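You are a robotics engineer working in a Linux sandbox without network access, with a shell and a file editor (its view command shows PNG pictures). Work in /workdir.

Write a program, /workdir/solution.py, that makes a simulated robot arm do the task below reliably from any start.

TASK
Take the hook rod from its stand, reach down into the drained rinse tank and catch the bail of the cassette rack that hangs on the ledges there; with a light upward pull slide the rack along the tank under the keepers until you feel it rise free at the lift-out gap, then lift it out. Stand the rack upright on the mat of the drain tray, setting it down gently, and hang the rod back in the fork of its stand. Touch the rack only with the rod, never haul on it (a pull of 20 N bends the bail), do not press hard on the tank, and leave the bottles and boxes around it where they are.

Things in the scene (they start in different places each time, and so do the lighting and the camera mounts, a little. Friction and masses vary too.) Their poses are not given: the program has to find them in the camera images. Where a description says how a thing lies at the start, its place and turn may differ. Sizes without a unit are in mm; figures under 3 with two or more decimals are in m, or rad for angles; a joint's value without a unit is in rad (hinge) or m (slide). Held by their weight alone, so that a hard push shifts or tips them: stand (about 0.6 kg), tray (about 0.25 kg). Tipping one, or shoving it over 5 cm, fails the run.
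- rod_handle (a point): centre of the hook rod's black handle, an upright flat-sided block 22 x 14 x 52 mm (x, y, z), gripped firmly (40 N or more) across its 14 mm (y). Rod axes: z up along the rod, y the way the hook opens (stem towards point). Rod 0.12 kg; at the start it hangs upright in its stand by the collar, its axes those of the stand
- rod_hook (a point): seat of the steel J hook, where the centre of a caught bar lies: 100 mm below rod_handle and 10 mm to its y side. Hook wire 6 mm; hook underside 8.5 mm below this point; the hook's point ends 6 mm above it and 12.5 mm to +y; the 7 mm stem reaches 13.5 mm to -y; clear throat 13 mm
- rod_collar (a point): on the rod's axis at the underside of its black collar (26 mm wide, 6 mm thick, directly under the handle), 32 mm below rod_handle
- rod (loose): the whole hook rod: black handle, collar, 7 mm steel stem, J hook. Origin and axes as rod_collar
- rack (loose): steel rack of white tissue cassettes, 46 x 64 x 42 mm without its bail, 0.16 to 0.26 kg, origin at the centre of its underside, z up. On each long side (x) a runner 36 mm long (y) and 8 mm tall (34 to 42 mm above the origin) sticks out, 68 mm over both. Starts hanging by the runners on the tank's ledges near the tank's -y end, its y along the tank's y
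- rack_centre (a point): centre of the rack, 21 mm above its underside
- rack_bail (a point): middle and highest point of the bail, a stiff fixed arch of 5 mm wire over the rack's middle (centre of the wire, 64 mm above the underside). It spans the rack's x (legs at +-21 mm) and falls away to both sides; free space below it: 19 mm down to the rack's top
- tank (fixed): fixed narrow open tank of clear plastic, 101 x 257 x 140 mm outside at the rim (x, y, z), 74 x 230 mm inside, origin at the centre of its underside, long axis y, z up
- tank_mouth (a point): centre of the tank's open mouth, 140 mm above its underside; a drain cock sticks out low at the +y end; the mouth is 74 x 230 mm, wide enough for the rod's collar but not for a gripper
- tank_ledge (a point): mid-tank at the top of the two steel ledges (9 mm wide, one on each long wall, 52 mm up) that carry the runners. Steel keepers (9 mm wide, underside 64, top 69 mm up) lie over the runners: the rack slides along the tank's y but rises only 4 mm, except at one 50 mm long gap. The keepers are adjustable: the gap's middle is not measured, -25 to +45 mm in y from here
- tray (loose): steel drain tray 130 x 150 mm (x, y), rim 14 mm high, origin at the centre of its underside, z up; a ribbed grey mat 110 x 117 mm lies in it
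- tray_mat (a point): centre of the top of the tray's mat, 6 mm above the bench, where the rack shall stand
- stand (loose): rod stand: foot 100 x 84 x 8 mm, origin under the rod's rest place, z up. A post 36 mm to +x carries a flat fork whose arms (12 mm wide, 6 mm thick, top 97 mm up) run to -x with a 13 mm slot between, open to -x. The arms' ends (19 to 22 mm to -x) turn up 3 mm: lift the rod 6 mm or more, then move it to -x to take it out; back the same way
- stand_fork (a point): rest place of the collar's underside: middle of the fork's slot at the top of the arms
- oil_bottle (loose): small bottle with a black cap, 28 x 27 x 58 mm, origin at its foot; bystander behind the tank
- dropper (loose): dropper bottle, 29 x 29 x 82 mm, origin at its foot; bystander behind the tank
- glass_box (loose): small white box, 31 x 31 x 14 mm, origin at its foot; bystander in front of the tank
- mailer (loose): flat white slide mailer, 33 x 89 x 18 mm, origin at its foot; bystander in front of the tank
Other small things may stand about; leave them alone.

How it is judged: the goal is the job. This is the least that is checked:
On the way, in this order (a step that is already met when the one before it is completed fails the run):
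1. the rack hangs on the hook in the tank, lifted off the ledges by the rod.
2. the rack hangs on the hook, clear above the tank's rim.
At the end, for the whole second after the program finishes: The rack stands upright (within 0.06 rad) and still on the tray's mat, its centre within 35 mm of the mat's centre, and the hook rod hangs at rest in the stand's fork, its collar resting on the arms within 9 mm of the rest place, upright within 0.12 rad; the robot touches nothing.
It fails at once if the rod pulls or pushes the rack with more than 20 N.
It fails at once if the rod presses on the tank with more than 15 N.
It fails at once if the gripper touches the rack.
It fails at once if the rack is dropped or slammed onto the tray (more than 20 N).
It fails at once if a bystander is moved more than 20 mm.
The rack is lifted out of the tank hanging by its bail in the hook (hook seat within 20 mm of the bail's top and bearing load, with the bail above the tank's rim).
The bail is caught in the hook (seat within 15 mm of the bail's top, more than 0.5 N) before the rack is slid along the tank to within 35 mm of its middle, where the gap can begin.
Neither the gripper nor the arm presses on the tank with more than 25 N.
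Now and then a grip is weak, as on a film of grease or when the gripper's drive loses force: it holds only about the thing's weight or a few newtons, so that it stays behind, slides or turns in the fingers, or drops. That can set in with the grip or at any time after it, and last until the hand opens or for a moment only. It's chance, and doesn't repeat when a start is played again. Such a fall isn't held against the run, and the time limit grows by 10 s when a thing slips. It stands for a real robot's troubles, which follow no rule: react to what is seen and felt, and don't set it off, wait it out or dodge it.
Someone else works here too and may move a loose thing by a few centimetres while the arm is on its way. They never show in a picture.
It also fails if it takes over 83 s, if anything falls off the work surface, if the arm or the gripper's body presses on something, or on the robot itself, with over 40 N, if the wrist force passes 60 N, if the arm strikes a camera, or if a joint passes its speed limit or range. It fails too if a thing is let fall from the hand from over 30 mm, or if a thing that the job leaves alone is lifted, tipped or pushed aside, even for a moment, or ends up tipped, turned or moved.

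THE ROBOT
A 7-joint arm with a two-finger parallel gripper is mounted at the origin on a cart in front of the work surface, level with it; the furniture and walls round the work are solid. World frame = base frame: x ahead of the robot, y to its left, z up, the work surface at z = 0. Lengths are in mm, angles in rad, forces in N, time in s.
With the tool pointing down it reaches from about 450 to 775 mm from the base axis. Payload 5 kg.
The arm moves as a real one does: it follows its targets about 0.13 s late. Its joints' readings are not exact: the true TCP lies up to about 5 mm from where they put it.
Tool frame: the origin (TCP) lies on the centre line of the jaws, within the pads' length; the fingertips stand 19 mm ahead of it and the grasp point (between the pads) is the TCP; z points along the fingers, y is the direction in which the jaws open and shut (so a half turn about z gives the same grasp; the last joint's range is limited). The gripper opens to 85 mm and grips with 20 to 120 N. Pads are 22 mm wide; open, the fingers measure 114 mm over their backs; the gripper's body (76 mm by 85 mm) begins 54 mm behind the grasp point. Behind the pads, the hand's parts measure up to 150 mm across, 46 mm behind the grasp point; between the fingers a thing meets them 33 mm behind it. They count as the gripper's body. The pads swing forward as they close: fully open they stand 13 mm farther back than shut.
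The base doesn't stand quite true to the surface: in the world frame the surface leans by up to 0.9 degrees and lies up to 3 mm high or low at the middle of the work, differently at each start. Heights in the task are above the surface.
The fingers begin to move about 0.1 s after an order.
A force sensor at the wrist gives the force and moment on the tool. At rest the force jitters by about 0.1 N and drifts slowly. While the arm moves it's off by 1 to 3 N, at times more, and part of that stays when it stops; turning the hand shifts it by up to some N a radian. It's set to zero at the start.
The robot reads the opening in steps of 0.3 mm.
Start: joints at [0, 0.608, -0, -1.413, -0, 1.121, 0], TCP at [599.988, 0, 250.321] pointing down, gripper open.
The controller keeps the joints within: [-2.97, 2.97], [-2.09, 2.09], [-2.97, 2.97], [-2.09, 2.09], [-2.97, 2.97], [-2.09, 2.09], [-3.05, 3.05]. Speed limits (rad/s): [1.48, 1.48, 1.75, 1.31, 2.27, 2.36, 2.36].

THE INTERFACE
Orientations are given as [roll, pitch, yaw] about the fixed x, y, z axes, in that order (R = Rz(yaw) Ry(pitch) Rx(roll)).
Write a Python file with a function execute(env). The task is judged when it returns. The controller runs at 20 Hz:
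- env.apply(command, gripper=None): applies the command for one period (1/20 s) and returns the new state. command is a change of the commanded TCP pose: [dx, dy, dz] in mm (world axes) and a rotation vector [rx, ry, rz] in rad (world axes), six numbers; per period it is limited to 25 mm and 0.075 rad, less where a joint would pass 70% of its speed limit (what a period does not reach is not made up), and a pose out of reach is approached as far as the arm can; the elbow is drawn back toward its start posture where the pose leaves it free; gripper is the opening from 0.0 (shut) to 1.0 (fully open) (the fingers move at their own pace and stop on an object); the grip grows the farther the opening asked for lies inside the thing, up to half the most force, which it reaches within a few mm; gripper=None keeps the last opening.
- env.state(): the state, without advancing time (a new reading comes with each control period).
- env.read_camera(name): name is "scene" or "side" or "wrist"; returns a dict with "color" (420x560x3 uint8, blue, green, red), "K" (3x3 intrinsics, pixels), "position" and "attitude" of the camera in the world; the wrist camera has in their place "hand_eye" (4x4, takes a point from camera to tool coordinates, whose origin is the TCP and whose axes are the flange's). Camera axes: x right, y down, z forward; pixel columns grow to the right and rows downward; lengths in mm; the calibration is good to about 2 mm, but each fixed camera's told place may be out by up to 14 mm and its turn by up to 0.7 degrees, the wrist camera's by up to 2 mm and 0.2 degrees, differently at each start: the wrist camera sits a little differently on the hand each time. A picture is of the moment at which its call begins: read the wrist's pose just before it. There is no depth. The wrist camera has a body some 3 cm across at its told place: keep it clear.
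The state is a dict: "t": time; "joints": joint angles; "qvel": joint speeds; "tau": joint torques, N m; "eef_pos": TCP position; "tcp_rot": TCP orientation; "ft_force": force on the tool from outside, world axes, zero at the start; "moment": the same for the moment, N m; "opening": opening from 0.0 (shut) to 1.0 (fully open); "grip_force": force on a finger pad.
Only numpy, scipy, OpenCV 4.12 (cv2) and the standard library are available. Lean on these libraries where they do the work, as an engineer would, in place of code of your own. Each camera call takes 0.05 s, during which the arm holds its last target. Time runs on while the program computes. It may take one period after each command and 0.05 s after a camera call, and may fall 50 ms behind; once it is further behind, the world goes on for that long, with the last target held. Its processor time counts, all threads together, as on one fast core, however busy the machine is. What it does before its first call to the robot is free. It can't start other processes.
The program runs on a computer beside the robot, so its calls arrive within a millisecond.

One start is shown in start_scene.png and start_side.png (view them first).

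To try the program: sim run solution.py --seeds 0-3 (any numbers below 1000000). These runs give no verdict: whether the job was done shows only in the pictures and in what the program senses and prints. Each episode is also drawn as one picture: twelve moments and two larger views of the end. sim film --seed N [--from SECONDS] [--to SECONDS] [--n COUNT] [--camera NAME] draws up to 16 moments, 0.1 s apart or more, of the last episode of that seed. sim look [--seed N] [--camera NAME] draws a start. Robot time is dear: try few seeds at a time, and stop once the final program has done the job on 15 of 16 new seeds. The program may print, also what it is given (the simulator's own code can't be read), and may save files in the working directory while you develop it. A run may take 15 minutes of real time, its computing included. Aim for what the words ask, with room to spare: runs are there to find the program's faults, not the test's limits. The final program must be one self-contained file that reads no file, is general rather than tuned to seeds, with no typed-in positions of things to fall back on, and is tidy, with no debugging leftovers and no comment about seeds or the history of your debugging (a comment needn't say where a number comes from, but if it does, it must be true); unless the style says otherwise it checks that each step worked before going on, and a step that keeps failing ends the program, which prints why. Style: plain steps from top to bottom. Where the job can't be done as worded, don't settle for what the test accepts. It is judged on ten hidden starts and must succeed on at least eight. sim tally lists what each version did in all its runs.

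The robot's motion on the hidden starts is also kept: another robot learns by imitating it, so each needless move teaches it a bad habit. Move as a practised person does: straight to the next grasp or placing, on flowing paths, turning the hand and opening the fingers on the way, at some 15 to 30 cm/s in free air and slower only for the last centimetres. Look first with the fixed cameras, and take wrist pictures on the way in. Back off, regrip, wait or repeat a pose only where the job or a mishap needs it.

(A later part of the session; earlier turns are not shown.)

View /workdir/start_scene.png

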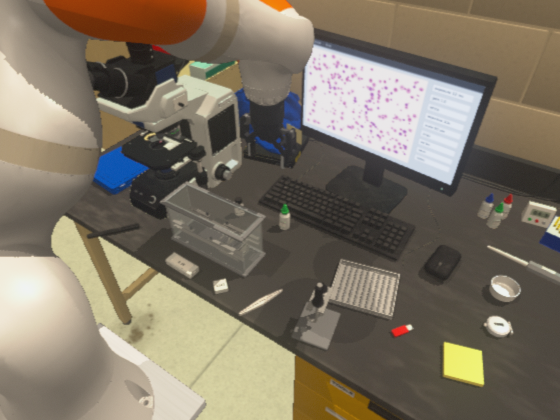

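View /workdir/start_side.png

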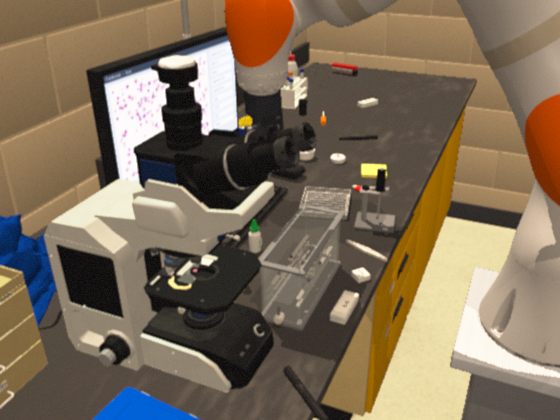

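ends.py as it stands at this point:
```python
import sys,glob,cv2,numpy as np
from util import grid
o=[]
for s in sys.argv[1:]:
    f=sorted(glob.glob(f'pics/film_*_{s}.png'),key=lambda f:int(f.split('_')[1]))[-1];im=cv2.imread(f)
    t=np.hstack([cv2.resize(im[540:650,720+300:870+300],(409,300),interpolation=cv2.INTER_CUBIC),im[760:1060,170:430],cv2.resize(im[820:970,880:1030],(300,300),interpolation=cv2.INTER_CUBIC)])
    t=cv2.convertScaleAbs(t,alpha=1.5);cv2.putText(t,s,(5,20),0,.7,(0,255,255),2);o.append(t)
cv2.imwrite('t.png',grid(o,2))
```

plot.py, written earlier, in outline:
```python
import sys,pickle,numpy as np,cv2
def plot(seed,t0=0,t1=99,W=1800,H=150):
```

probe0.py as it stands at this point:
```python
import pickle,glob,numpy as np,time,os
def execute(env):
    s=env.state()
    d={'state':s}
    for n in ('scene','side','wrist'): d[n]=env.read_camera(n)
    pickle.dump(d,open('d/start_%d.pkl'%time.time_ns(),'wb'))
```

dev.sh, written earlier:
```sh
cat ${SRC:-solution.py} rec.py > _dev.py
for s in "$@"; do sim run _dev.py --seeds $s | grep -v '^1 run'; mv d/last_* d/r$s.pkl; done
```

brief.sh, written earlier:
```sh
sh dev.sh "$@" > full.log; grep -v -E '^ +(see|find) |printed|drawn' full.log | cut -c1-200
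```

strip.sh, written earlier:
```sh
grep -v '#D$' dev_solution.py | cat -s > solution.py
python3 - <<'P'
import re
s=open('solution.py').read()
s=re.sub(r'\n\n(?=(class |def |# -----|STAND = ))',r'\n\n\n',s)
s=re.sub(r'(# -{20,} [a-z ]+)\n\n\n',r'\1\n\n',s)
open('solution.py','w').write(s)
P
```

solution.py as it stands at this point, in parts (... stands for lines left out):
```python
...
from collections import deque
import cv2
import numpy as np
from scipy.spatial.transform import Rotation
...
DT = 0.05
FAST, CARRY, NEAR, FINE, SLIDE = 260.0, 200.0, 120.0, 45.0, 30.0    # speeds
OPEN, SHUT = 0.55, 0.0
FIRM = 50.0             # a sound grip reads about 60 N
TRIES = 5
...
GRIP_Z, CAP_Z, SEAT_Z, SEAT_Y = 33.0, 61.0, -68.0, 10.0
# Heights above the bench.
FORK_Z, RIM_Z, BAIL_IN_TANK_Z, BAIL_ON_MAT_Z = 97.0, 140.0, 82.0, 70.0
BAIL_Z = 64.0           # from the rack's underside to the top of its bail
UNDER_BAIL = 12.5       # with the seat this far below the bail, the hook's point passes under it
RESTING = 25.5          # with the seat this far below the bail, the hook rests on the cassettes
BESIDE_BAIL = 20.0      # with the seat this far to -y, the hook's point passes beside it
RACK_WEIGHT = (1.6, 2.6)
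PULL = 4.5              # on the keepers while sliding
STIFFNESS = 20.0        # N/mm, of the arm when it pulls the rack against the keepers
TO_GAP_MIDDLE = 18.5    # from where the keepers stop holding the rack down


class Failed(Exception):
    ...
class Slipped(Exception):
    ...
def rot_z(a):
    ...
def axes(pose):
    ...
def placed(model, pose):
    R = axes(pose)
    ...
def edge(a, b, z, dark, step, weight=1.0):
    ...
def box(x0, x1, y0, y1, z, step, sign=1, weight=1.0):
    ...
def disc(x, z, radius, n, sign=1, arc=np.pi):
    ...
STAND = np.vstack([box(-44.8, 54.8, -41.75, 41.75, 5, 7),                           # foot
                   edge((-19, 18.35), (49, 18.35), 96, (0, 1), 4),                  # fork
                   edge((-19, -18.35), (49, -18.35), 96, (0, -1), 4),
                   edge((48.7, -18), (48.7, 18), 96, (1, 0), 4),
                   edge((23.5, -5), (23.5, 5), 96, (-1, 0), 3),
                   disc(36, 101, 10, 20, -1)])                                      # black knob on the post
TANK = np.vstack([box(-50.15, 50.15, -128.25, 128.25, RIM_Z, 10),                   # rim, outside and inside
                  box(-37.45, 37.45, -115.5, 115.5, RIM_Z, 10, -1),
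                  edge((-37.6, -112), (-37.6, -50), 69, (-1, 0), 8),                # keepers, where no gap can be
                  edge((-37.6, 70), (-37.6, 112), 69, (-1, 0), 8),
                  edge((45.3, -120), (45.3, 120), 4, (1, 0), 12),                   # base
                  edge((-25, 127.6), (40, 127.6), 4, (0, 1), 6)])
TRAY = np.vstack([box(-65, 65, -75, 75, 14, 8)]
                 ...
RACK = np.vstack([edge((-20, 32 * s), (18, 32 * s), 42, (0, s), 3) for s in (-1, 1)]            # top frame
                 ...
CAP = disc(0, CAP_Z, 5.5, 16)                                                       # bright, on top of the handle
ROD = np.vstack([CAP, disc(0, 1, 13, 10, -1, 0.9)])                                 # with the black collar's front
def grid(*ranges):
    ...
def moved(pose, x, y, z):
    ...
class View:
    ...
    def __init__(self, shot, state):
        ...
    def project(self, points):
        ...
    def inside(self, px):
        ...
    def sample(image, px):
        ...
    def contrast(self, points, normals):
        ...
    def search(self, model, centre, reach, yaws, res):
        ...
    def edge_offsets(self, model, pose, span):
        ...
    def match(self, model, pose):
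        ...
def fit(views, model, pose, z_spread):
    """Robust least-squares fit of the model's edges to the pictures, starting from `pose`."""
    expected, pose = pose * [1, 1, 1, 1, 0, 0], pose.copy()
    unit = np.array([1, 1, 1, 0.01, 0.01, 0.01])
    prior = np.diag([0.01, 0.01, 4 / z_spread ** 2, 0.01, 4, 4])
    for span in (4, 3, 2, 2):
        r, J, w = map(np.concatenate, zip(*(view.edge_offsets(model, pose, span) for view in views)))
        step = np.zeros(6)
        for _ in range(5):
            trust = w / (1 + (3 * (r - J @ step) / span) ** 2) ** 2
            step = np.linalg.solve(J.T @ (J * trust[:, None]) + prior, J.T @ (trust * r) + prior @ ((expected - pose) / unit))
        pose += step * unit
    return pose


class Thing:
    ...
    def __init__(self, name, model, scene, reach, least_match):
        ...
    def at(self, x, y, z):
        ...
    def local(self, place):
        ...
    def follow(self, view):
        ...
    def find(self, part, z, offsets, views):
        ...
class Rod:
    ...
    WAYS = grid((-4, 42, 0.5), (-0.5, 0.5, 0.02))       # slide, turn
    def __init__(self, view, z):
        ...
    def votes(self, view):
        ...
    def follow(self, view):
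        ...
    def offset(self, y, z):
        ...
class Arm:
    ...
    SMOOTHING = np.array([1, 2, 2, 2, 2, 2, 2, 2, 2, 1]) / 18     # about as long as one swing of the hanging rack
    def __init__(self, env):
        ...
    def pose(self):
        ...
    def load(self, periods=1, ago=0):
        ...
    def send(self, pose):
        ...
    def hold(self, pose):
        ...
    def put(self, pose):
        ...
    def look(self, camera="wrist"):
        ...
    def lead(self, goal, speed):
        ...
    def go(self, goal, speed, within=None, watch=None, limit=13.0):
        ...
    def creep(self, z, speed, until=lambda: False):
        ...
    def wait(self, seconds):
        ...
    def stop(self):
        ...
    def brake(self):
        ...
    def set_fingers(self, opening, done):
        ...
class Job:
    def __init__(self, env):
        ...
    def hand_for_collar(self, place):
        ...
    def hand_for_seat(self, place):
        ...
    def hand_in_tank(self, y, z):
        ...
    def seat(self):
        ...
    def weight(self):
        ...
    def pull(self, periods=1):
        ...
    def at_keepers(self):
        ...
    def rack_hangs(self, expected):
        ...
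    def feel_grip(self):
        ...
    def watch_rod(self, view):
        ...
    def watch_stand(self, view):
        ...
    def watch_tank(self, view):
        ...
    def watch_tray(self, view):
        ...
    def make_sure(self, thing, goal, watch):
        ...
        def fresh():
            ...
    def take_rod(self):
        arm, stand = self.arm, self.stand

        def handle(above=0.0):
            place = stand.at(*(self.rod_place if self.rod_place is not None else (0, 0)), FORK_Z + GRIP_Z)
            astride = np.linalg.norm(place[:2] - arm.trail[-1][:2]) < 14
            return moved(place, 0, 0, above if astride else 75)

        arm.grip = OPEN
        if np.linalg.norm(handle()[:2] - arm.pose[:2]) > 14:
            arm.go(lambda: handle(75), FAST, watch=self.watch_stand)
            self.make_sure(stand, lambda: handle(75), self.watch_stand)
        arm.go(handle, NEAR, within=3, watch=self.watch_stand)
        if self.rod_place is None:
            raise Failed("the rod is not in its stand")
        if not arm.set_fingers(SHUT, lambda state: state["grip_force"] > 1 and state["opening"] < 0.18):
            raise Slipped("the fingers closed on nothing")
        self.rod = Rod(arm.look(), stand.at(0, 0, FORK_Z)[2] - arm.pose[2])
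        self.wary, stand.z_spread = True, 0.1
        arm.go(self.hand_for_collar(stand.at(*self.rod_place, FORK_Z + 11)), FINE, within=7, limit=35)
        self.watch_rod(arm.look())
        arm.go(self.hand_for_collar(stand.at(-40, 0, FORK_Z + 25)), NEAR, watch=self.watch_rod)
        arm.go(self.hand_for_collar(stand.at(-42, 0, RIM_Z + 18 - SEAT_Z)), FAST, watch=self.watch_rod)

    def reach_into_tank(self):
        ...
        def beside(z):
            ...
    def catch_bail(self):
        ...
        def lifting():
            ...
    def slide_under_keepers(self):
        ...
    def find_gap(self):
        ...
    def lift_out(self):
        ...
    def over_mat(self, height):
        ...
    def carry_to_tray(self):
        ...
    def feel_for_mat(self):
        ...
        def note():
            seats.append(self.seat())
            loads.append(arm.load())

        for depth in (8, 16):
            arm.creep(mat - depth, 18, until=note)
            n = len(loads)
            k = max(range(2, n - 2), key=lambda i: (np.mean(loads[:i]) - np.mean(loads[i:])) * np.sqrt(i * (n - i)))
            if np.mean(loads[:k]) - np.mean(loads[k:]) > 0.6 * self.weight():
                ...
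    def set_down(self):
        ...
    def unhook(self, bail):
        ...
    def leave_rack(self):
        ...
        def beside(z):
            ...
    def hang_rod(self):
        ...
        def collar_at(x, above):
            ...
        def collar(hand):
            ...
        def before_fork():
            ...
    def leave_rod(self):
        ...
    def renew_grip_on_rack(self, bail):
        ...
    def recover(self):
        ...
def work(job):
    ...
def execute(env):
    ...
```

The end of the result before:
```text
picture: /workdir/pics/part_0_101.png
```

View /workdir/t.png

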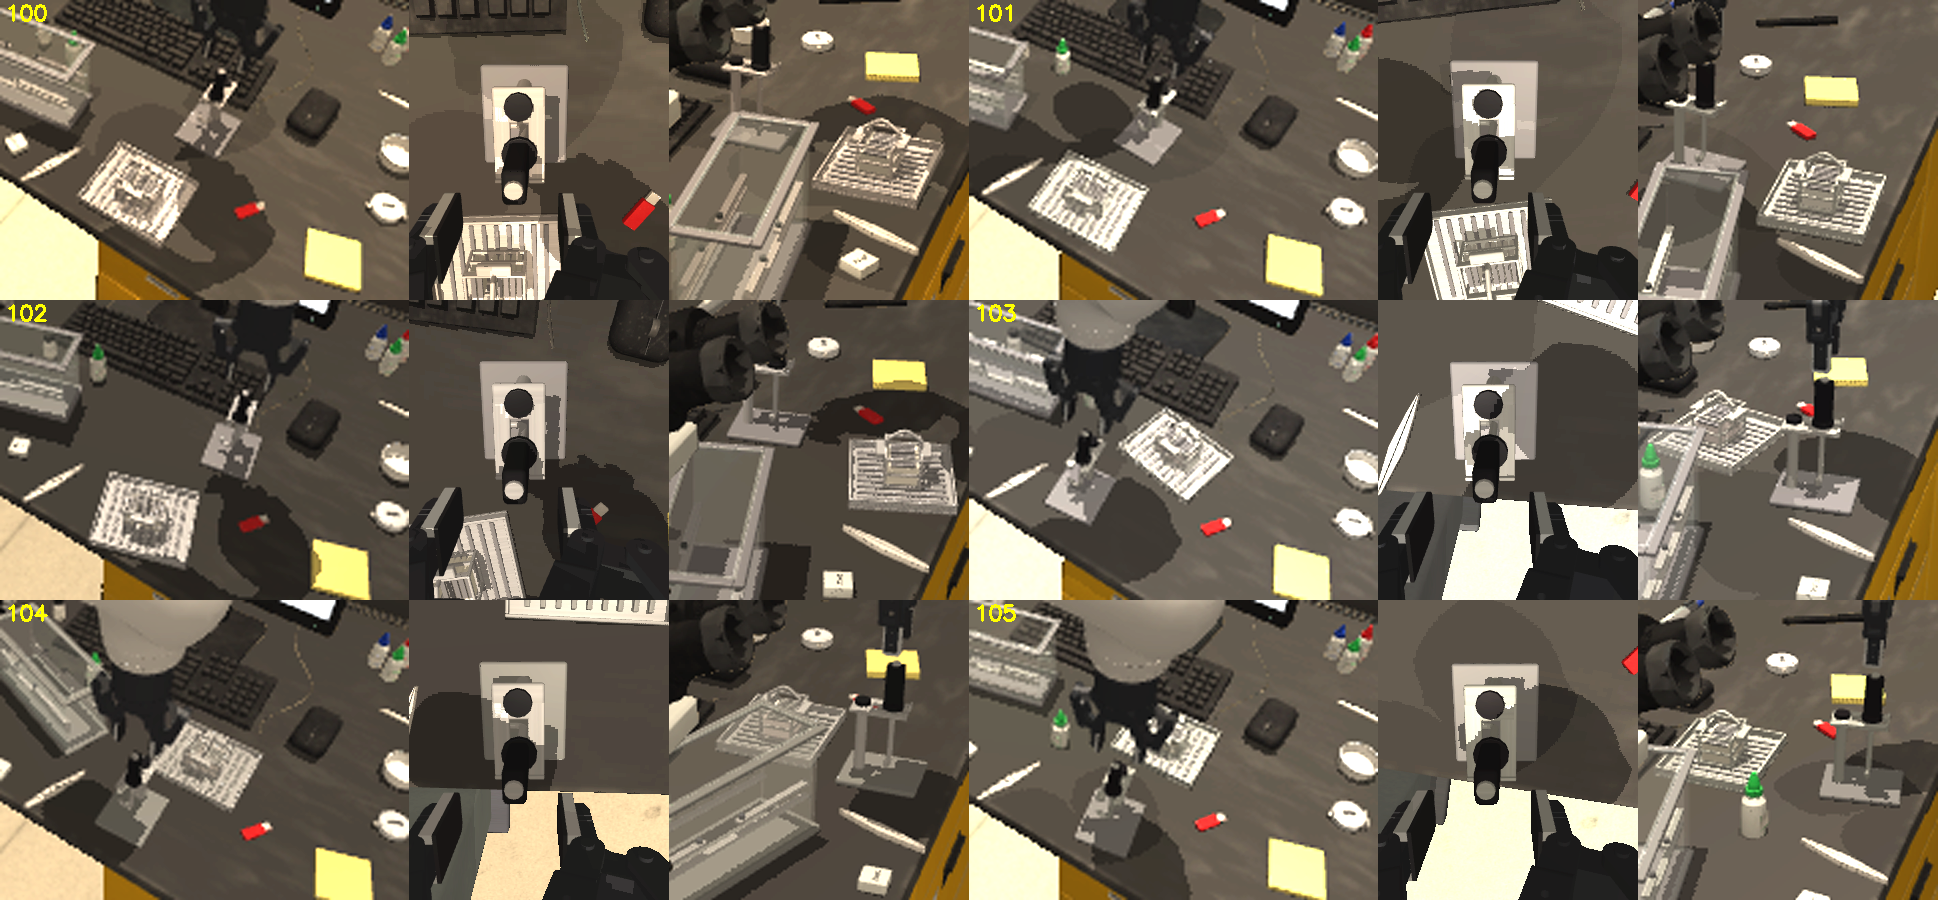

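```bash
cd /workdir; for r in 106-110 111-115; do sim run solution.py --seeds $r | grep -v -E 'drawn|printed' | cut -c1-220; done; python3 ends.py $(seq 106 115)
```

View /workdir/t.png

View /workdir/pics/part_0_101.png

```text
seed 106: ran (25.18 s, 0.13 s of it while the program computed)
  peaks (forces smoothed over 0.04 s; joint_speed as a share of its limit): {'wrist_N': 7.65, 'joint_speed': 0.53}
    done: rack set down 0 mm from the mat's centre, rod hangs 3 mm from its rest place
seed 107: ran (19.92 s, 0.12 s of it while the program computed)
  peaks (forces smoothed over 0.04 s; joint_speed as a share of its limit): {'wrist_N': 7.64, 'joint_speed': 0.32}
    stopped: the rack's weight does not come off the hook over the mat
seed 108: ran (25.27 s, 0.17 s of it while the program computed)
  peaks (forces smoothed over 0.04 s; joint_speed as a share of its limit): {'wrist_N': 9.25, 'joint_speed': 0.5}; upsets: ['tray was moved 27 mm at 1.5 s']
    done: rack set down 0 mm from the mat's centre, rod hangs 2 mm from its rest place
seed 109: ran (43.83 s, 0.13 s of it while the program computed)
  peaks (forces smoothed over 0.04 s; joint_speed as a share of its limit): {'wrist_N': 21.91, 'joint_speed': 0.58}
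    5.8 s: the grip went weak
    14.2 s: the grip went weak
    done: rack set down 1 mm from the mat's centre, rod hangs 1 mm from its rest place
seed 110: ran (27.13 s, 0.13 s of it while the program computed)
  peaks (forces smoothed over 0.04 s; joint_speed as a share of its limit): {'wrist_N': 9.35, 'joint_speed': 0.46}
    done: rack set down 0 mm from the mat's centre, rod hangs 1 mm from its rest place
5 run
seed 111: ran (26.5 s, 0.15 s of it while the program computed)
  peaks (forces smoothed over 0.04 s; joint_speed as a share of its limit): {'wrist_N': 8.76, 'joint_speed': 0.53}
    done: rack set down 0 mm from the mat's centre, rod hangs 1 mm from its rest place
seed 112: ran (30.41 s, 0.16 s of it while the program computed)
  peaks (forces smoothed over 0.04 s; joint_speed as a share of its limit): {'wrist_N': 10.2, 'joint_speed': 0.48}
    8.3 s: the grip went weak
    done: rack set down 0 mm from the mat's centre, rod hangs 2 mm from its rest place
seed 113: ran (28.25 s, 0.15 s of it while the program computed)
  peaks (forces smoothed over 0.04 s; joint_speed as a share of its limit): {'wrist_N': 9.07, 'joint_speed': 0.53}
    done: rack set down 0 mm from the mat's centre, rod hangs 0 mm from its rest place
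seed 114: ran (28.12 s, 0.17 s of it while the program computed)
  peaks (forces smoothed over 0.04 s; joint_speed as a share of its limit): {'wrist_N': 9.72, 'joint_speed': 0.6}
    done: rack set down 0 mm from the mat's centre, rod hangs 2 mm from its rest place
seed 115: ran (24.85 s, 0.15 s of it while the program computed)
  peaks (forces smoothed over 0.04 s; joint_speed as a share of its limit): {'wrist_N': 8.15, 'joint_speed': 0.41}
    done: rack set down 0 mm from the mat's centre, rod hangs 1 mm from its rest place
5 run
```

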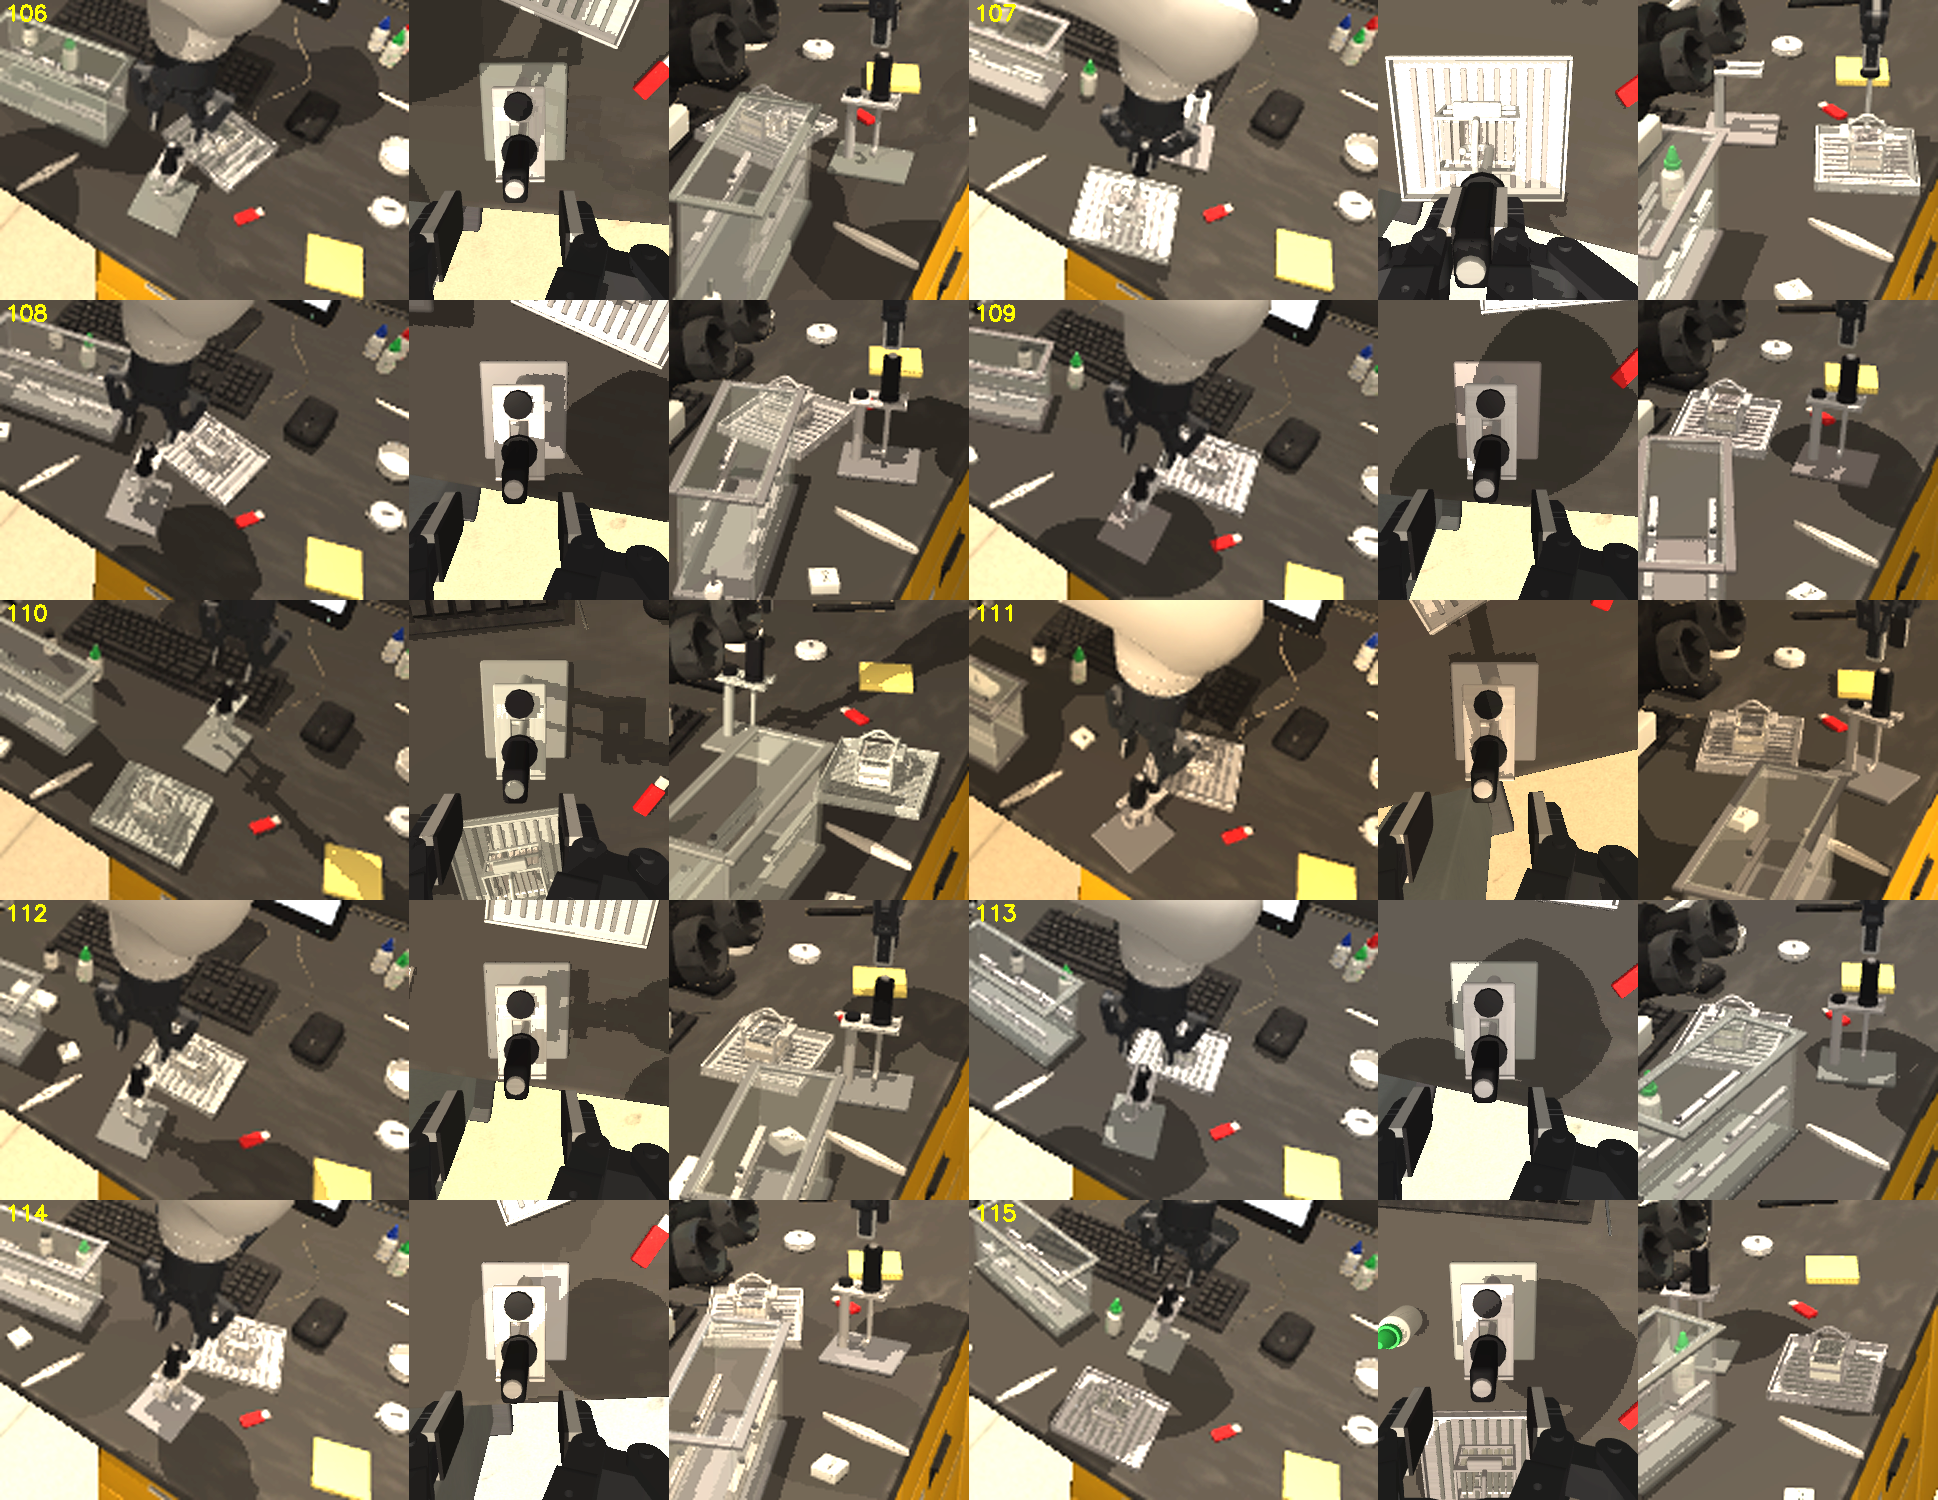

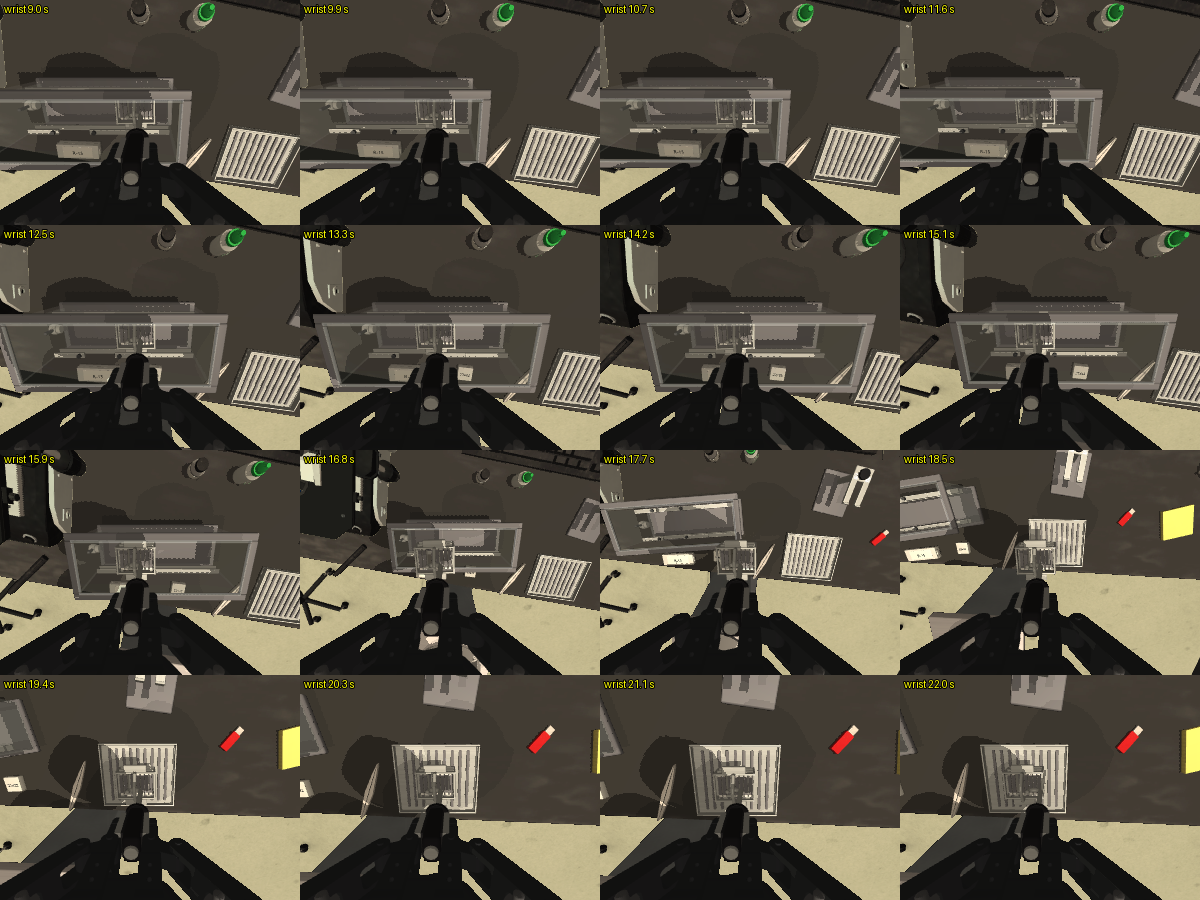

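```bash
cd /workdir; sim film --seed 109 --from 5 --to 26 --n 16 --camera wrist; sh brief.sh 107; grep 'see tray' full.log | tail -9
```

```text
picture: /workdir/pics/part_1_109.png
seed 107: ran (25.57 s, 0.12 s of it while the program computed)
  peaks (forces smoothed over 0.04 s; joint_speed as a share of its limit): {'wrist_N': 7.59, 'joint_speed': 0.49}
       rod [ -0.5          0.         -33.01364587] 0.88 [0. 0.]
    2.98 gripped [ 605.15 -328.61  132.57    0.26] [0.3 0.4 3.5] 59
    7.08 beside -54.0 [582.43 -29.78 173.9    0.11] [ 0.2  0.9 -1.2] 59
    9.18 caught 0.8011933154514281 [580.24  -9.93 183.71   0.11] [ 0.5  0.6 -3.2] 59
    10.47 keeper 2.1320383937017695 5.048865106000733 [580.19  -9.93 187.96   0.11] [ 0.5  0.2 -5.5] 58
    11.82 gap -38.89790713449169 -21.805073621092532 [576.64  22.14 189.23   0.11] [ 0.6  0.3 -3.2] 59
    13.93 out 0.02268568632437784 [575.73  23.17 297.55   0.11] [ 0.1  0.3 -3. ] 59
    18.23 step [2.1 2.5 2.9 2.4 2.9 2.8 2.7 3.1 3.2 1.7 1.5 1.8 1.1 1.4 1.2 1.4 1.3] 9 [ 434.21 -313.19  167.25    0.29] [ 0.6  0.1 -1.3] 59
    18.23 down [-0.   0.1 70.6] [ 434.21 -313.19  167.25    0.29] [ 0.6  0.1 -1.3] 59
    19.68 left -1.0232658272682618 1.6 [ 439.91 -332.28  191.77    0.29] [ 0.2  0.6 -1.2] 59
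    23.02 rest [ 0.00905795 -0.00571799 -0.02399797] [ 605.76 -327.96  132.54    0.26] [-0.1  1.3  5.7] 60
    24.23 end [1.  0.5] [ 605.77 -327.96  195.23    0.26] [0.5 0.6 0.5] 0
    done: rack set down 0 mm from the mat's centre, rod hangs 1 mm from its rest place
       see tray 2 [ 432.1 -302.     3.2   29.2   -0.3    0.1] 0.99 [552. -34. 334.]
       see tray 3 [ 431.7 -302.6    2.8   29.2   -0.4    0.1] 0.97 [525. -98. 332.]
       see tray 3 [ 431.4 -303.1    2.7   29.2   -0.4    0.1] 0.97 [ 498. -163.  329.]
       see tray 3 [ 431.4 -303.2    3.2   29.1   -0.3    0.1] 0.85 [ 471. -227.  327.]
       see tray 3 [ 431.4 -303.6    3.5   29.1   -0.2    0.1] 0.72 [ 445. -288.  322.]
       see tray 3 [ 431.2 -303.7    3.8   29.2   -0.1    0.1] 0.77 [ 435. -312.  282.]
       see tray 3 [ 430.9 -303.8    3.2   29.2   -0.1   -0. ] 0.81 [ 435. -313.  224.]
       see tray 3 [ 430.9 -303.9    2.9   29.2   -0.1   -0. ] 0.85 [ 434. -313.  193.]
       see tray 3 [ 430.8 -304.     2.7   29.2   -0.2    0. ] 0.8 [ 434. -313.  167.]
```

View /workdir/pics/part_1_109.png

```bash
cd /workdir; sh brief.sh 109; python3 - <<'E'
import pickle,numpy as np,glob
np.set_printoptions(precision=2,suppress=True,linewidth=200)
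log,_=pickle.load(open('d/r109.pkl','rb'))
for l in log:
    if np.linalg.norm(l['ft_force'])>9: print(round(l['t'],2),l['eef_pos'],l['ft_force'],round(l['opening']*85,1))
for s in (16,13,'i2'):
  log,_=pickle.load(open(f'd/r{s}.pkl','rb'));print(s,'max push in tank',max(l['ft_force'][2] for l in log if l['eef_pos'][1]>-150))
E
```

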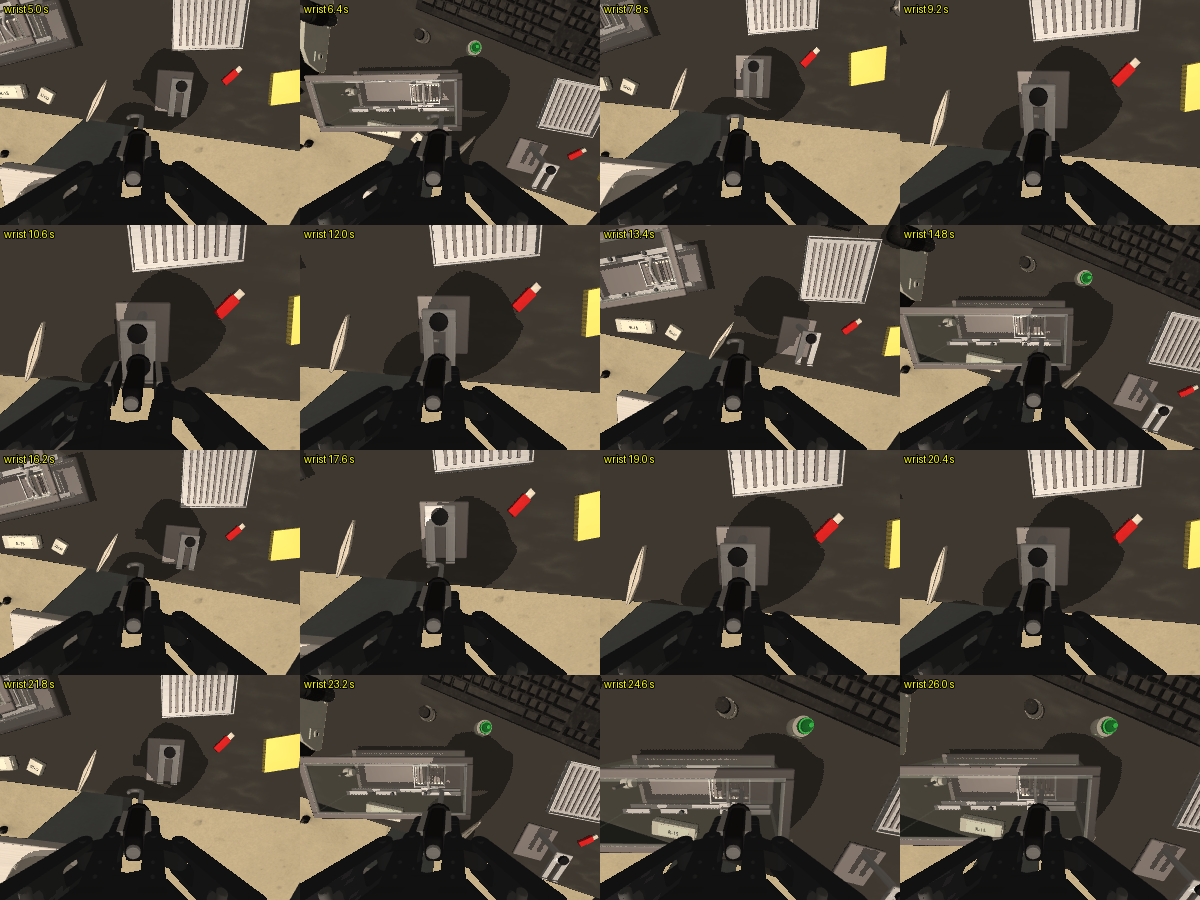

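```text
seed 109: ran (27.17 s, 0.12 s of it while the program computed)
  peaks (forces smoothed over 0.04 s; joint_speed as a share of its limit): {'wrist_N': 8.54, 'joint_speed': 0.58}
       rod [ -0.75        -1.25       -32.99204654] 0.82 [0. 0.]
    2.98 gripped [ 446.18 -300.13  137.61    0.09] [-0.5 -0.9  4.5] 60
    7.12 beside -52.5 [543.73  -6.16 176.37   0.38] [-0.4 -0.2 -1.2] 59
    9.47 caught late 2.191733340901493 [536.23  12.44 187.1    0.38] [ 0.1 -0.2 -2.9] 59
    11.07 keeper 1.7448275870464336 6.167223230800715 [536.18  12.44 191.08   0.38] [ 0.1 -0.2 -5.8] 58
    12.62 gap -30.570642836209053 -13.454625153440318 [521.98  48.02 192.29   0.38] [-0.4  0.  -2.6] 59
    14.68 out 0.46251383144272573 [519.39  50.66 298.83   0.38] [-0.   0.1 -4. ] 59
    19.07 step [2.2 2.7 3.1 2.8 2.8 2.7 2.8 2.9 1.1 1.2 0.7 0.6 1.  0.8 0.7 1.1] 8 [ 622.06 -349.39  174.43    0.18] [ 0.3 -0.5 -1.1] 59
    19.07 down [ 0.2  0.3 71.3] [ 622.06 -349.39  174.43    0.18] [ 0.3 -0.5 -1.1] 59
    20.52 left -1.3780874728837007 1.8322474447748935 [ 625.45 -368.57  198.91    0.18] [-0.1 -0.  -1. ] 59
       lost 21.125 [ 1.7 -0.1 -0.1  0. ]
       lost 21.475 [ 1.  -0.3  0.   0. ]
    24.62 rest [-0.13605698  0.15432056 -0.02001335] [ 446.58 -299.09  137.57    0.09] [-1.3  0.7 10. ] 61
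    25.82 end [0.5 0. ] [ 446.43 -298.98  200.22    0.09] [0.5 0.6 0.8] 0
    done: rack set down 0 mm from the mat's centre, rod hangs 0 mm from its rest place
24.62 [ 446.58 -299.09  137.57] [-1.25  0.74  9.98] 13.3
16 max push in tank 3.6558704982726593
13 max push in tank 5.877577907825053
i2 max push in tank 4.043377685804798
```

```bash
cd /workdir; python3 - <<'E'
s=open('dev_solution.py').read()
def rep(a,b,n=1):
    global s
    assert s.count(a)==n,(s.count(a),a);s=s.replace(a,b)
rep("> 0.6 * self.weight():","> 0.45 * RACK_WEIGHT[0]:")
rep("arm.go(handle, NEAR, within=3,","arm.go(handle, NEAR, within=1,")
rep('''            step = np.linalg.solve(J.T @ (J * trust[:, None]) + prior, J.T @ (trust * r) + prior @ ((expected - pose) / unit))
''','''            step = np.linalg.solve(J.T @ (J * trust[:, None]) + prior,
                                   J.T @ (trust * r) + prior @ ((expected - pose) / unit))
''')
rep("RACK_WEIGHT = (1.6, 2.6)","RACK_WEIGHT = (1.6, 2.6)    # least and most")
open('dev_solution.py','w').write(s)
E
sh strip.sh; md5sum solution.py; for r in 200-203 204-207; do sim run solution.py --seeds $r | grep -v -E 'drawn|printed' | cut -c1-220; done
```

```text
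516b19b5d9f7653f20315b9904e73069  solution.py
seed 200: ran (27.47 s, 0.17 s of it while the program computed)
  peaks (forces smoothed over 0.04 s; joint_speed as a share of its limit): {'wrist_N': 8.98, 'joint_speed': 0.49}
    done: rack set down 0 mm from the mat's centre, rod hangs 2 mm from its rest place
seed 201: ran (26.45 s, 0.15 s of it while the program computed)
  peaks (forces smoothed over 0.04 s; joint_speed as a share of its limit): {'wrist_N': 8.22, 'joint_speed': 0.47}
    done: rack set down 0 mm from the mat's centre, rod hangs 2 mm from its rest place
seed 202: ran (26.87 s, 0.17 s of it while the program computed)
  peaks (forces smoothed over 0.04 s; joint_speed as a share of its limit): {'wrist_N': 8.91, 'joint_speed': 0.46}
    done: rack set down 0 mm from the mat's centre, rod hangs 1 mm from its rest place
seed 203: ran (29.65 s, 0.15 s of it while the program computed)
  peaks (forces smoothed over 0.04 s; joint_speed as a share of its limit): {'wrist_N': 9.37, 'joint_speed': 0.49}; upsets: ['tray was moved 23 mm at 19.9 s']
    done: rack set down 0 mm from the mat's centre, rod hangs 0 mm from its rest place
4 run
seed 204: ran (24.73 s, 0.13 s of it while the program computed)
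  peaks (forces smoothed over 0.04 s; joint_speed as a share of its limit): {'wrist_N': 6.94, 'joint_speed': 0.5}
    done: rack set down 0 mm from the mat's centre, rod hangs 1 mm from its rest place
seed 205: ran (8.59 s, 0.14 s of it while the program computed)
  peaks (forces smoothed over 0.04 s; joint_speed as a share of its limit): {'wrist_N': 40.7, 'joint_speed': 0.55}; upsets: ['tray was moved 21 mm at 2.3 s']
    stopped: the hand ran into something
seed 206: ran (27.76 s, 0.16 s of it while the program computed)
  peaks (forces smoothed over 0.04 s; joint_speed as a share of its limit): {'wrist_N': 10.28, 'joint_speed': 0.48}; upsets: ['tray was moved 22 mm at 17.4 s']
    done: rack set down 0 mm from the mat's centre, rod hangs 0 mm from its rest place
seed 207: ran (26.8 s, 0.15 s of it while the program computed)
  peaks (forces smoothed over 0.04 s; joint_speed as a share of its limit): {'wrist_N': 11.24, 'joint_speed': 0.45}; upsets: ['tray was moved 16 mm at 0.9 s']
    done: rack set down 0 mm from the mat's centre, rod hangs 0 mm from its rest place
4 run
```

```bash
cd /workdir; sh dev.sh 205 | cut -c1-170 | head -50; python3 - <<'E'
from plot import *
cv2.imwrite('t2.png',grid_:=__import__('util').grid([c['color'] for c,s in pickle.load(open('d/r205.pkl','rb'))[1] if s['t']<.3 or 5<s['t']<8][:9],3))
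E
```

View /workdir/t2.png

```text
seed 205: ran (8.6 s, 0.15 s of it while the program computed)
  peaks (forces smoothed over 0.04 s; joint_speed as a share of its limit): {'wrist_N': 40.74, 'joint_speed': 0.55}; upsets: ['tray was moved 21 mm at 2.3 s']
  printed:
       see stand 1 [ 609.6 -332.7    1.9   21.     0.2   -0.3] 0.64 [ 602. -105.  236.]
       find stand [-11.   5.] 0.27 0.27
       see stand 2 [ 610.5 -331.5    4.2   21.6   -0.2   -0.9] 0.86 [ 604. -195.  224.]
       find stand [-0.5  0. ] 0.88 0.63
       see stand 3 [ 610.4 -331.6    3.9   21.7   -0.    -1.1] 0.76 [ 607. -283.  213.]
       find stand [0. 0.] 0.9 0.46
       see stand 3 [ 610.5 -331.4    4.1   21.6    0.1   -1.3] 0.85 [ 609. -329.  189.]
       find stand [0.5 0. ] 0.9 0.42
       see stand 3 [ 610.6 -331.2    4.3   21.4    0.2   -1.4] 0.79 [ 609. -331.  151.]
       find stand [0.5 0. ] 0.88 0.42
       rod [ -0.25         1.25       -33.02817903] 0.83 [-0.5   0.02]
    3.05 gripped [ 609.26 -331.34  134.35    0.21] [-0.1  0.1  2.5] 58
    stopped: the hand ran into something
seed 205 drawn, picture: /workdir/pics/film_79_205.png
```

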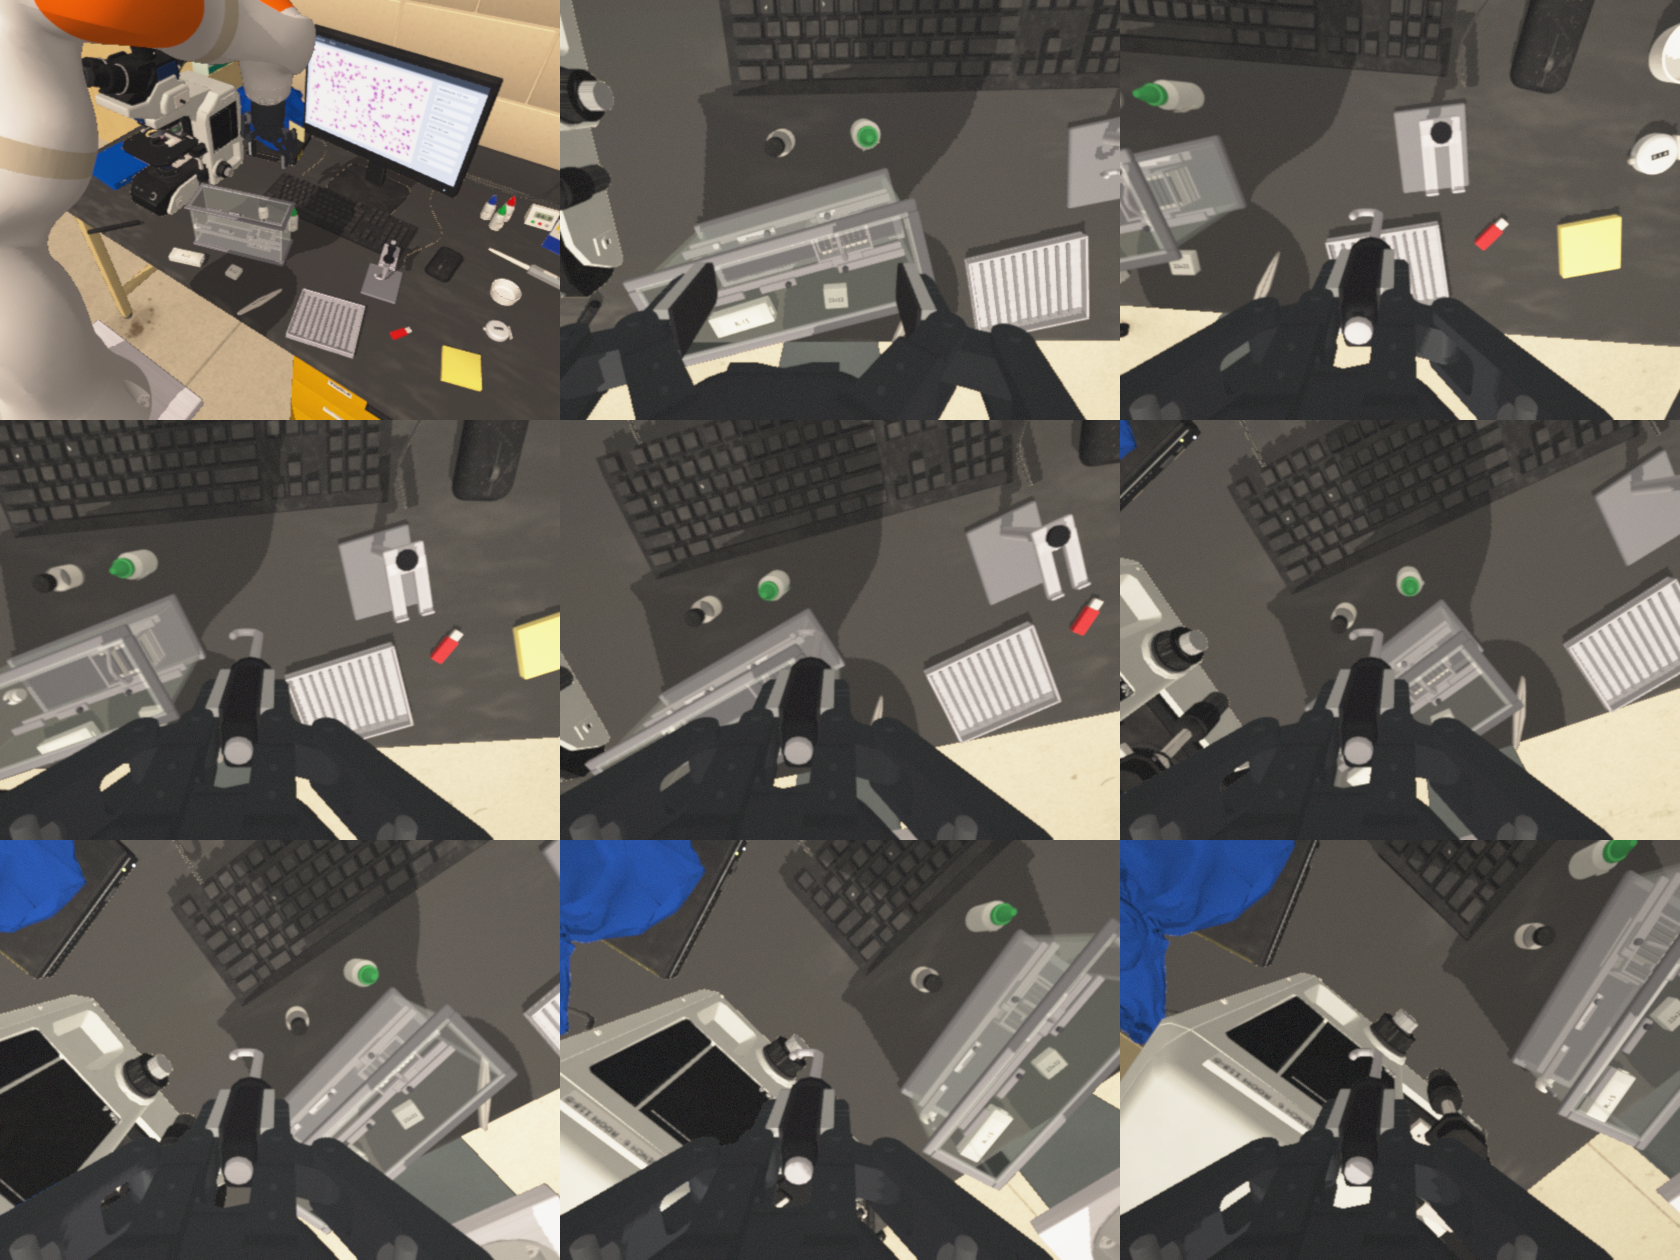

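```bash
cd /workdir; for s in 205 $(seq 300 330); do sim run probe0.py --seeds $s >/dev/null; mv d/start_* d/s$s.pkl; done
cat > t12.py <<'E'
import pickle,glob,numpy as np,cv2,sys
from solution import *
np.set_printoptions(precision=2,suppress=True,linewidth=220)
def vol(self,model,centre,reach,yaws,res,neg,eps=.03):
    bins=24;nx,ny=(2*int(r/res)+1 for r in reach);pad=int(np.hypot(model[:,0],model[:,1]).max()/res)+2
    first=np.array(centre[:2])-res*np.array([nx//2,ny//2]);slopes,maps={},{}
    for z in np.unique(model[:,2]):
        plane=np.column_stack([[res,0,0],[0,res,0],[*(first-pad*res),centre[2]+z]-self.p])
        flat=cv2.warpPerspective(self.log,self.K@self.R.T@plane,(nx+2*pad,ny+2*pad),flags=cv2.INTER_LINEAR|cv2.WARP_INVERSE_MAP,borderMode=cv2.BORDER_REPLICATE)
        gx,gy=cv2.Sobel(flat,-1,1,0,scale=1/8),cv2.Sobel(flat,-1,0,1,scale=1/8);size=cv2.magnitude(gx,gy)+eps;slopes[z]=gx/size,gy/size
    out=[]
    for yaw in yaws:
        cells=np.rint(model[:,:2]@rot_z(yaw)[:2,:2].T/res).astype(int)+pad
        ways=np.rint((np.arctan2(model[:,4],model[:,3])+yaw)*bins/(2*np.pi)).astype(int)%bins;total=np.zeros((ny,nx),np.float32)
        for (i,j),z,k in zip(cells.tolist(),model[:,2].tolist(),ways.tolist()):
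            if (z,k) not in maps:
                a=k*2*np.pi/bins;c=cv2.addWeighted(slopes[z][0],-np.cos(a),slopes[z][1],-np.sin(a),0)
                maps[z,k]=np.maximum(c,0)**2*(1+neg)-neg*(slopes[z][0]**2+slopes[z][1]**2)
            total+=maps[z,k][j:j+ny,i:i+nx]
        out.append(total/len(model))
    V=np.array(out);m=V.max(0);j,i=np.unravel_index(m.argmax(),m.shape);Y,X=np.mgrid[:ny,:nx]
    return np.r_[first+res*np.array([i,j]),yaws[V[:,j,i].argmax()]],m.max(),m[np.hypot(X-i,Y-j)*res>35].max()
D=[(f,pickle.load(open(f,'rb'))) for f in sorted(glob.glob('d/s*.pkl'))];V=[View(d['scene'],d['state']) for f,d in D]
T2=np.vstack([TANK,edge((-45.3,-125),(-45.3,125),2,(-1,0),10),edge((-45,-127.6),(45,-127.6),2,(0,-1),8)])
for nm,m in (('tank',TANK),('tank+',T2),('stand',STAND),('tray',TRAY)):
  for neg,eps in ((0,.03),(.4,.03),(.4,.015),(1,.015)):
    r=[vol(v,m,(540,-80,0),(230,400),np.arange(-.8,.81,.05),3,neg,eps) for v in V];P=np.array([q[0] for q in r]);a=np.array([q[1] for q in r]);b=np.array([q[2] for q in r])
    print(nm,neg,eps,'min score %.2f'%a.min(),'worst ratios',np.sort(b/a)[-4:],P.min(0),P.max(0))
E
python3 t12.py
```

```text
tank 0 0.03 min score 0.29 worst ratios [0.87 0.87 0.9  0.98] [405.  -92.   -0.8] [768.   289.     0.45]
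tank 0.4 0.03 min score 0.21 worst ratios [0.75 0.8  0.91 0.92] [405.   -92.    -0.45] [615.   100.     0.45]
tank 0.4 0.015 min score 0.26 worst ratios [0.74 0.8  0.86 0.99] [339.   -92.    -0.45] [615.   100.     0.45]
tank 1 0.015 min score 0.11 worst ratios [0.61 0.64 0.81 0.85] [339.   -92.    -0.45] [615.   100.     0.45]
tank+ 0 0.03 min score 0.36 worst ratios [0.79 0.8  0.8  0.81] [405.   -92.    -0.45] [615.   103.     0.45]
tank+ 0.4 0.03 min score 0.30 worst ratios [0.73 0.73 0.74 0.76] [405.   -92.    -0.45] [615.   100.     0.45]
tank+ 0.4 0.015 min score 0.36 worst ratios [0.71 0.72 0.74 0.8 ] [405.   -92.    -0.45] [615.   100.     0.45]
tank+ 1 0.015 min score 0.23 worst ratios [0.58 0.59 0.63 0.66] [405.   -92.    -0.45] [615.   100.     0.45]
stand 0 0.03 min score 0.44 worst ratios [0.76 0.83 0.84 0.85] [ 390.   -353.     -0.35] [ 615.  -212.     0.3]
stand 0.4 0.03 min score 0.36 worst ratios [0.74 0.82 0.82 0.85] [ 390.   -353.     -0.35] [ 615.  -212.     0.3]
stand 0.4 0.015 min score 0.42 worst ratios [0.79 0.81 0.83 0.84] [ 390.   -353.     -0.35] [ 615.  -212.     0.3]
stand 1 0.015 min score 0.27 worst ratios [0.74 0.76 0.77 0.8 ] [ 390.   -353.     -0.35] [ 615.  -212.     0.3]
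tray 0 0.03 min score 0.55 worst ratios [0.66 0.66 0.67 0.68] [ 408.   -341.     -0.25] [ 627.  -227.     0.3]
tray 0.4 0.03 min score 0.52 worst ratios [0.62 0.63 0.63 0.63] [ 408.   -341.     -0.25] [ 627.  -227.     0.3]
tray 0.4 0.015 min score 0.63 worst ratios [0.65 0.65 0.65 0.65] [ 408.   -341.     -0.25] [ 627.  -227.     0.3]
tray 1 0.015 min score 0.58 worst ratios [0.6  0.6  0.6  0.61] [ 408.   -341.     -0.25] [ 627.  -227.     0.3]
```

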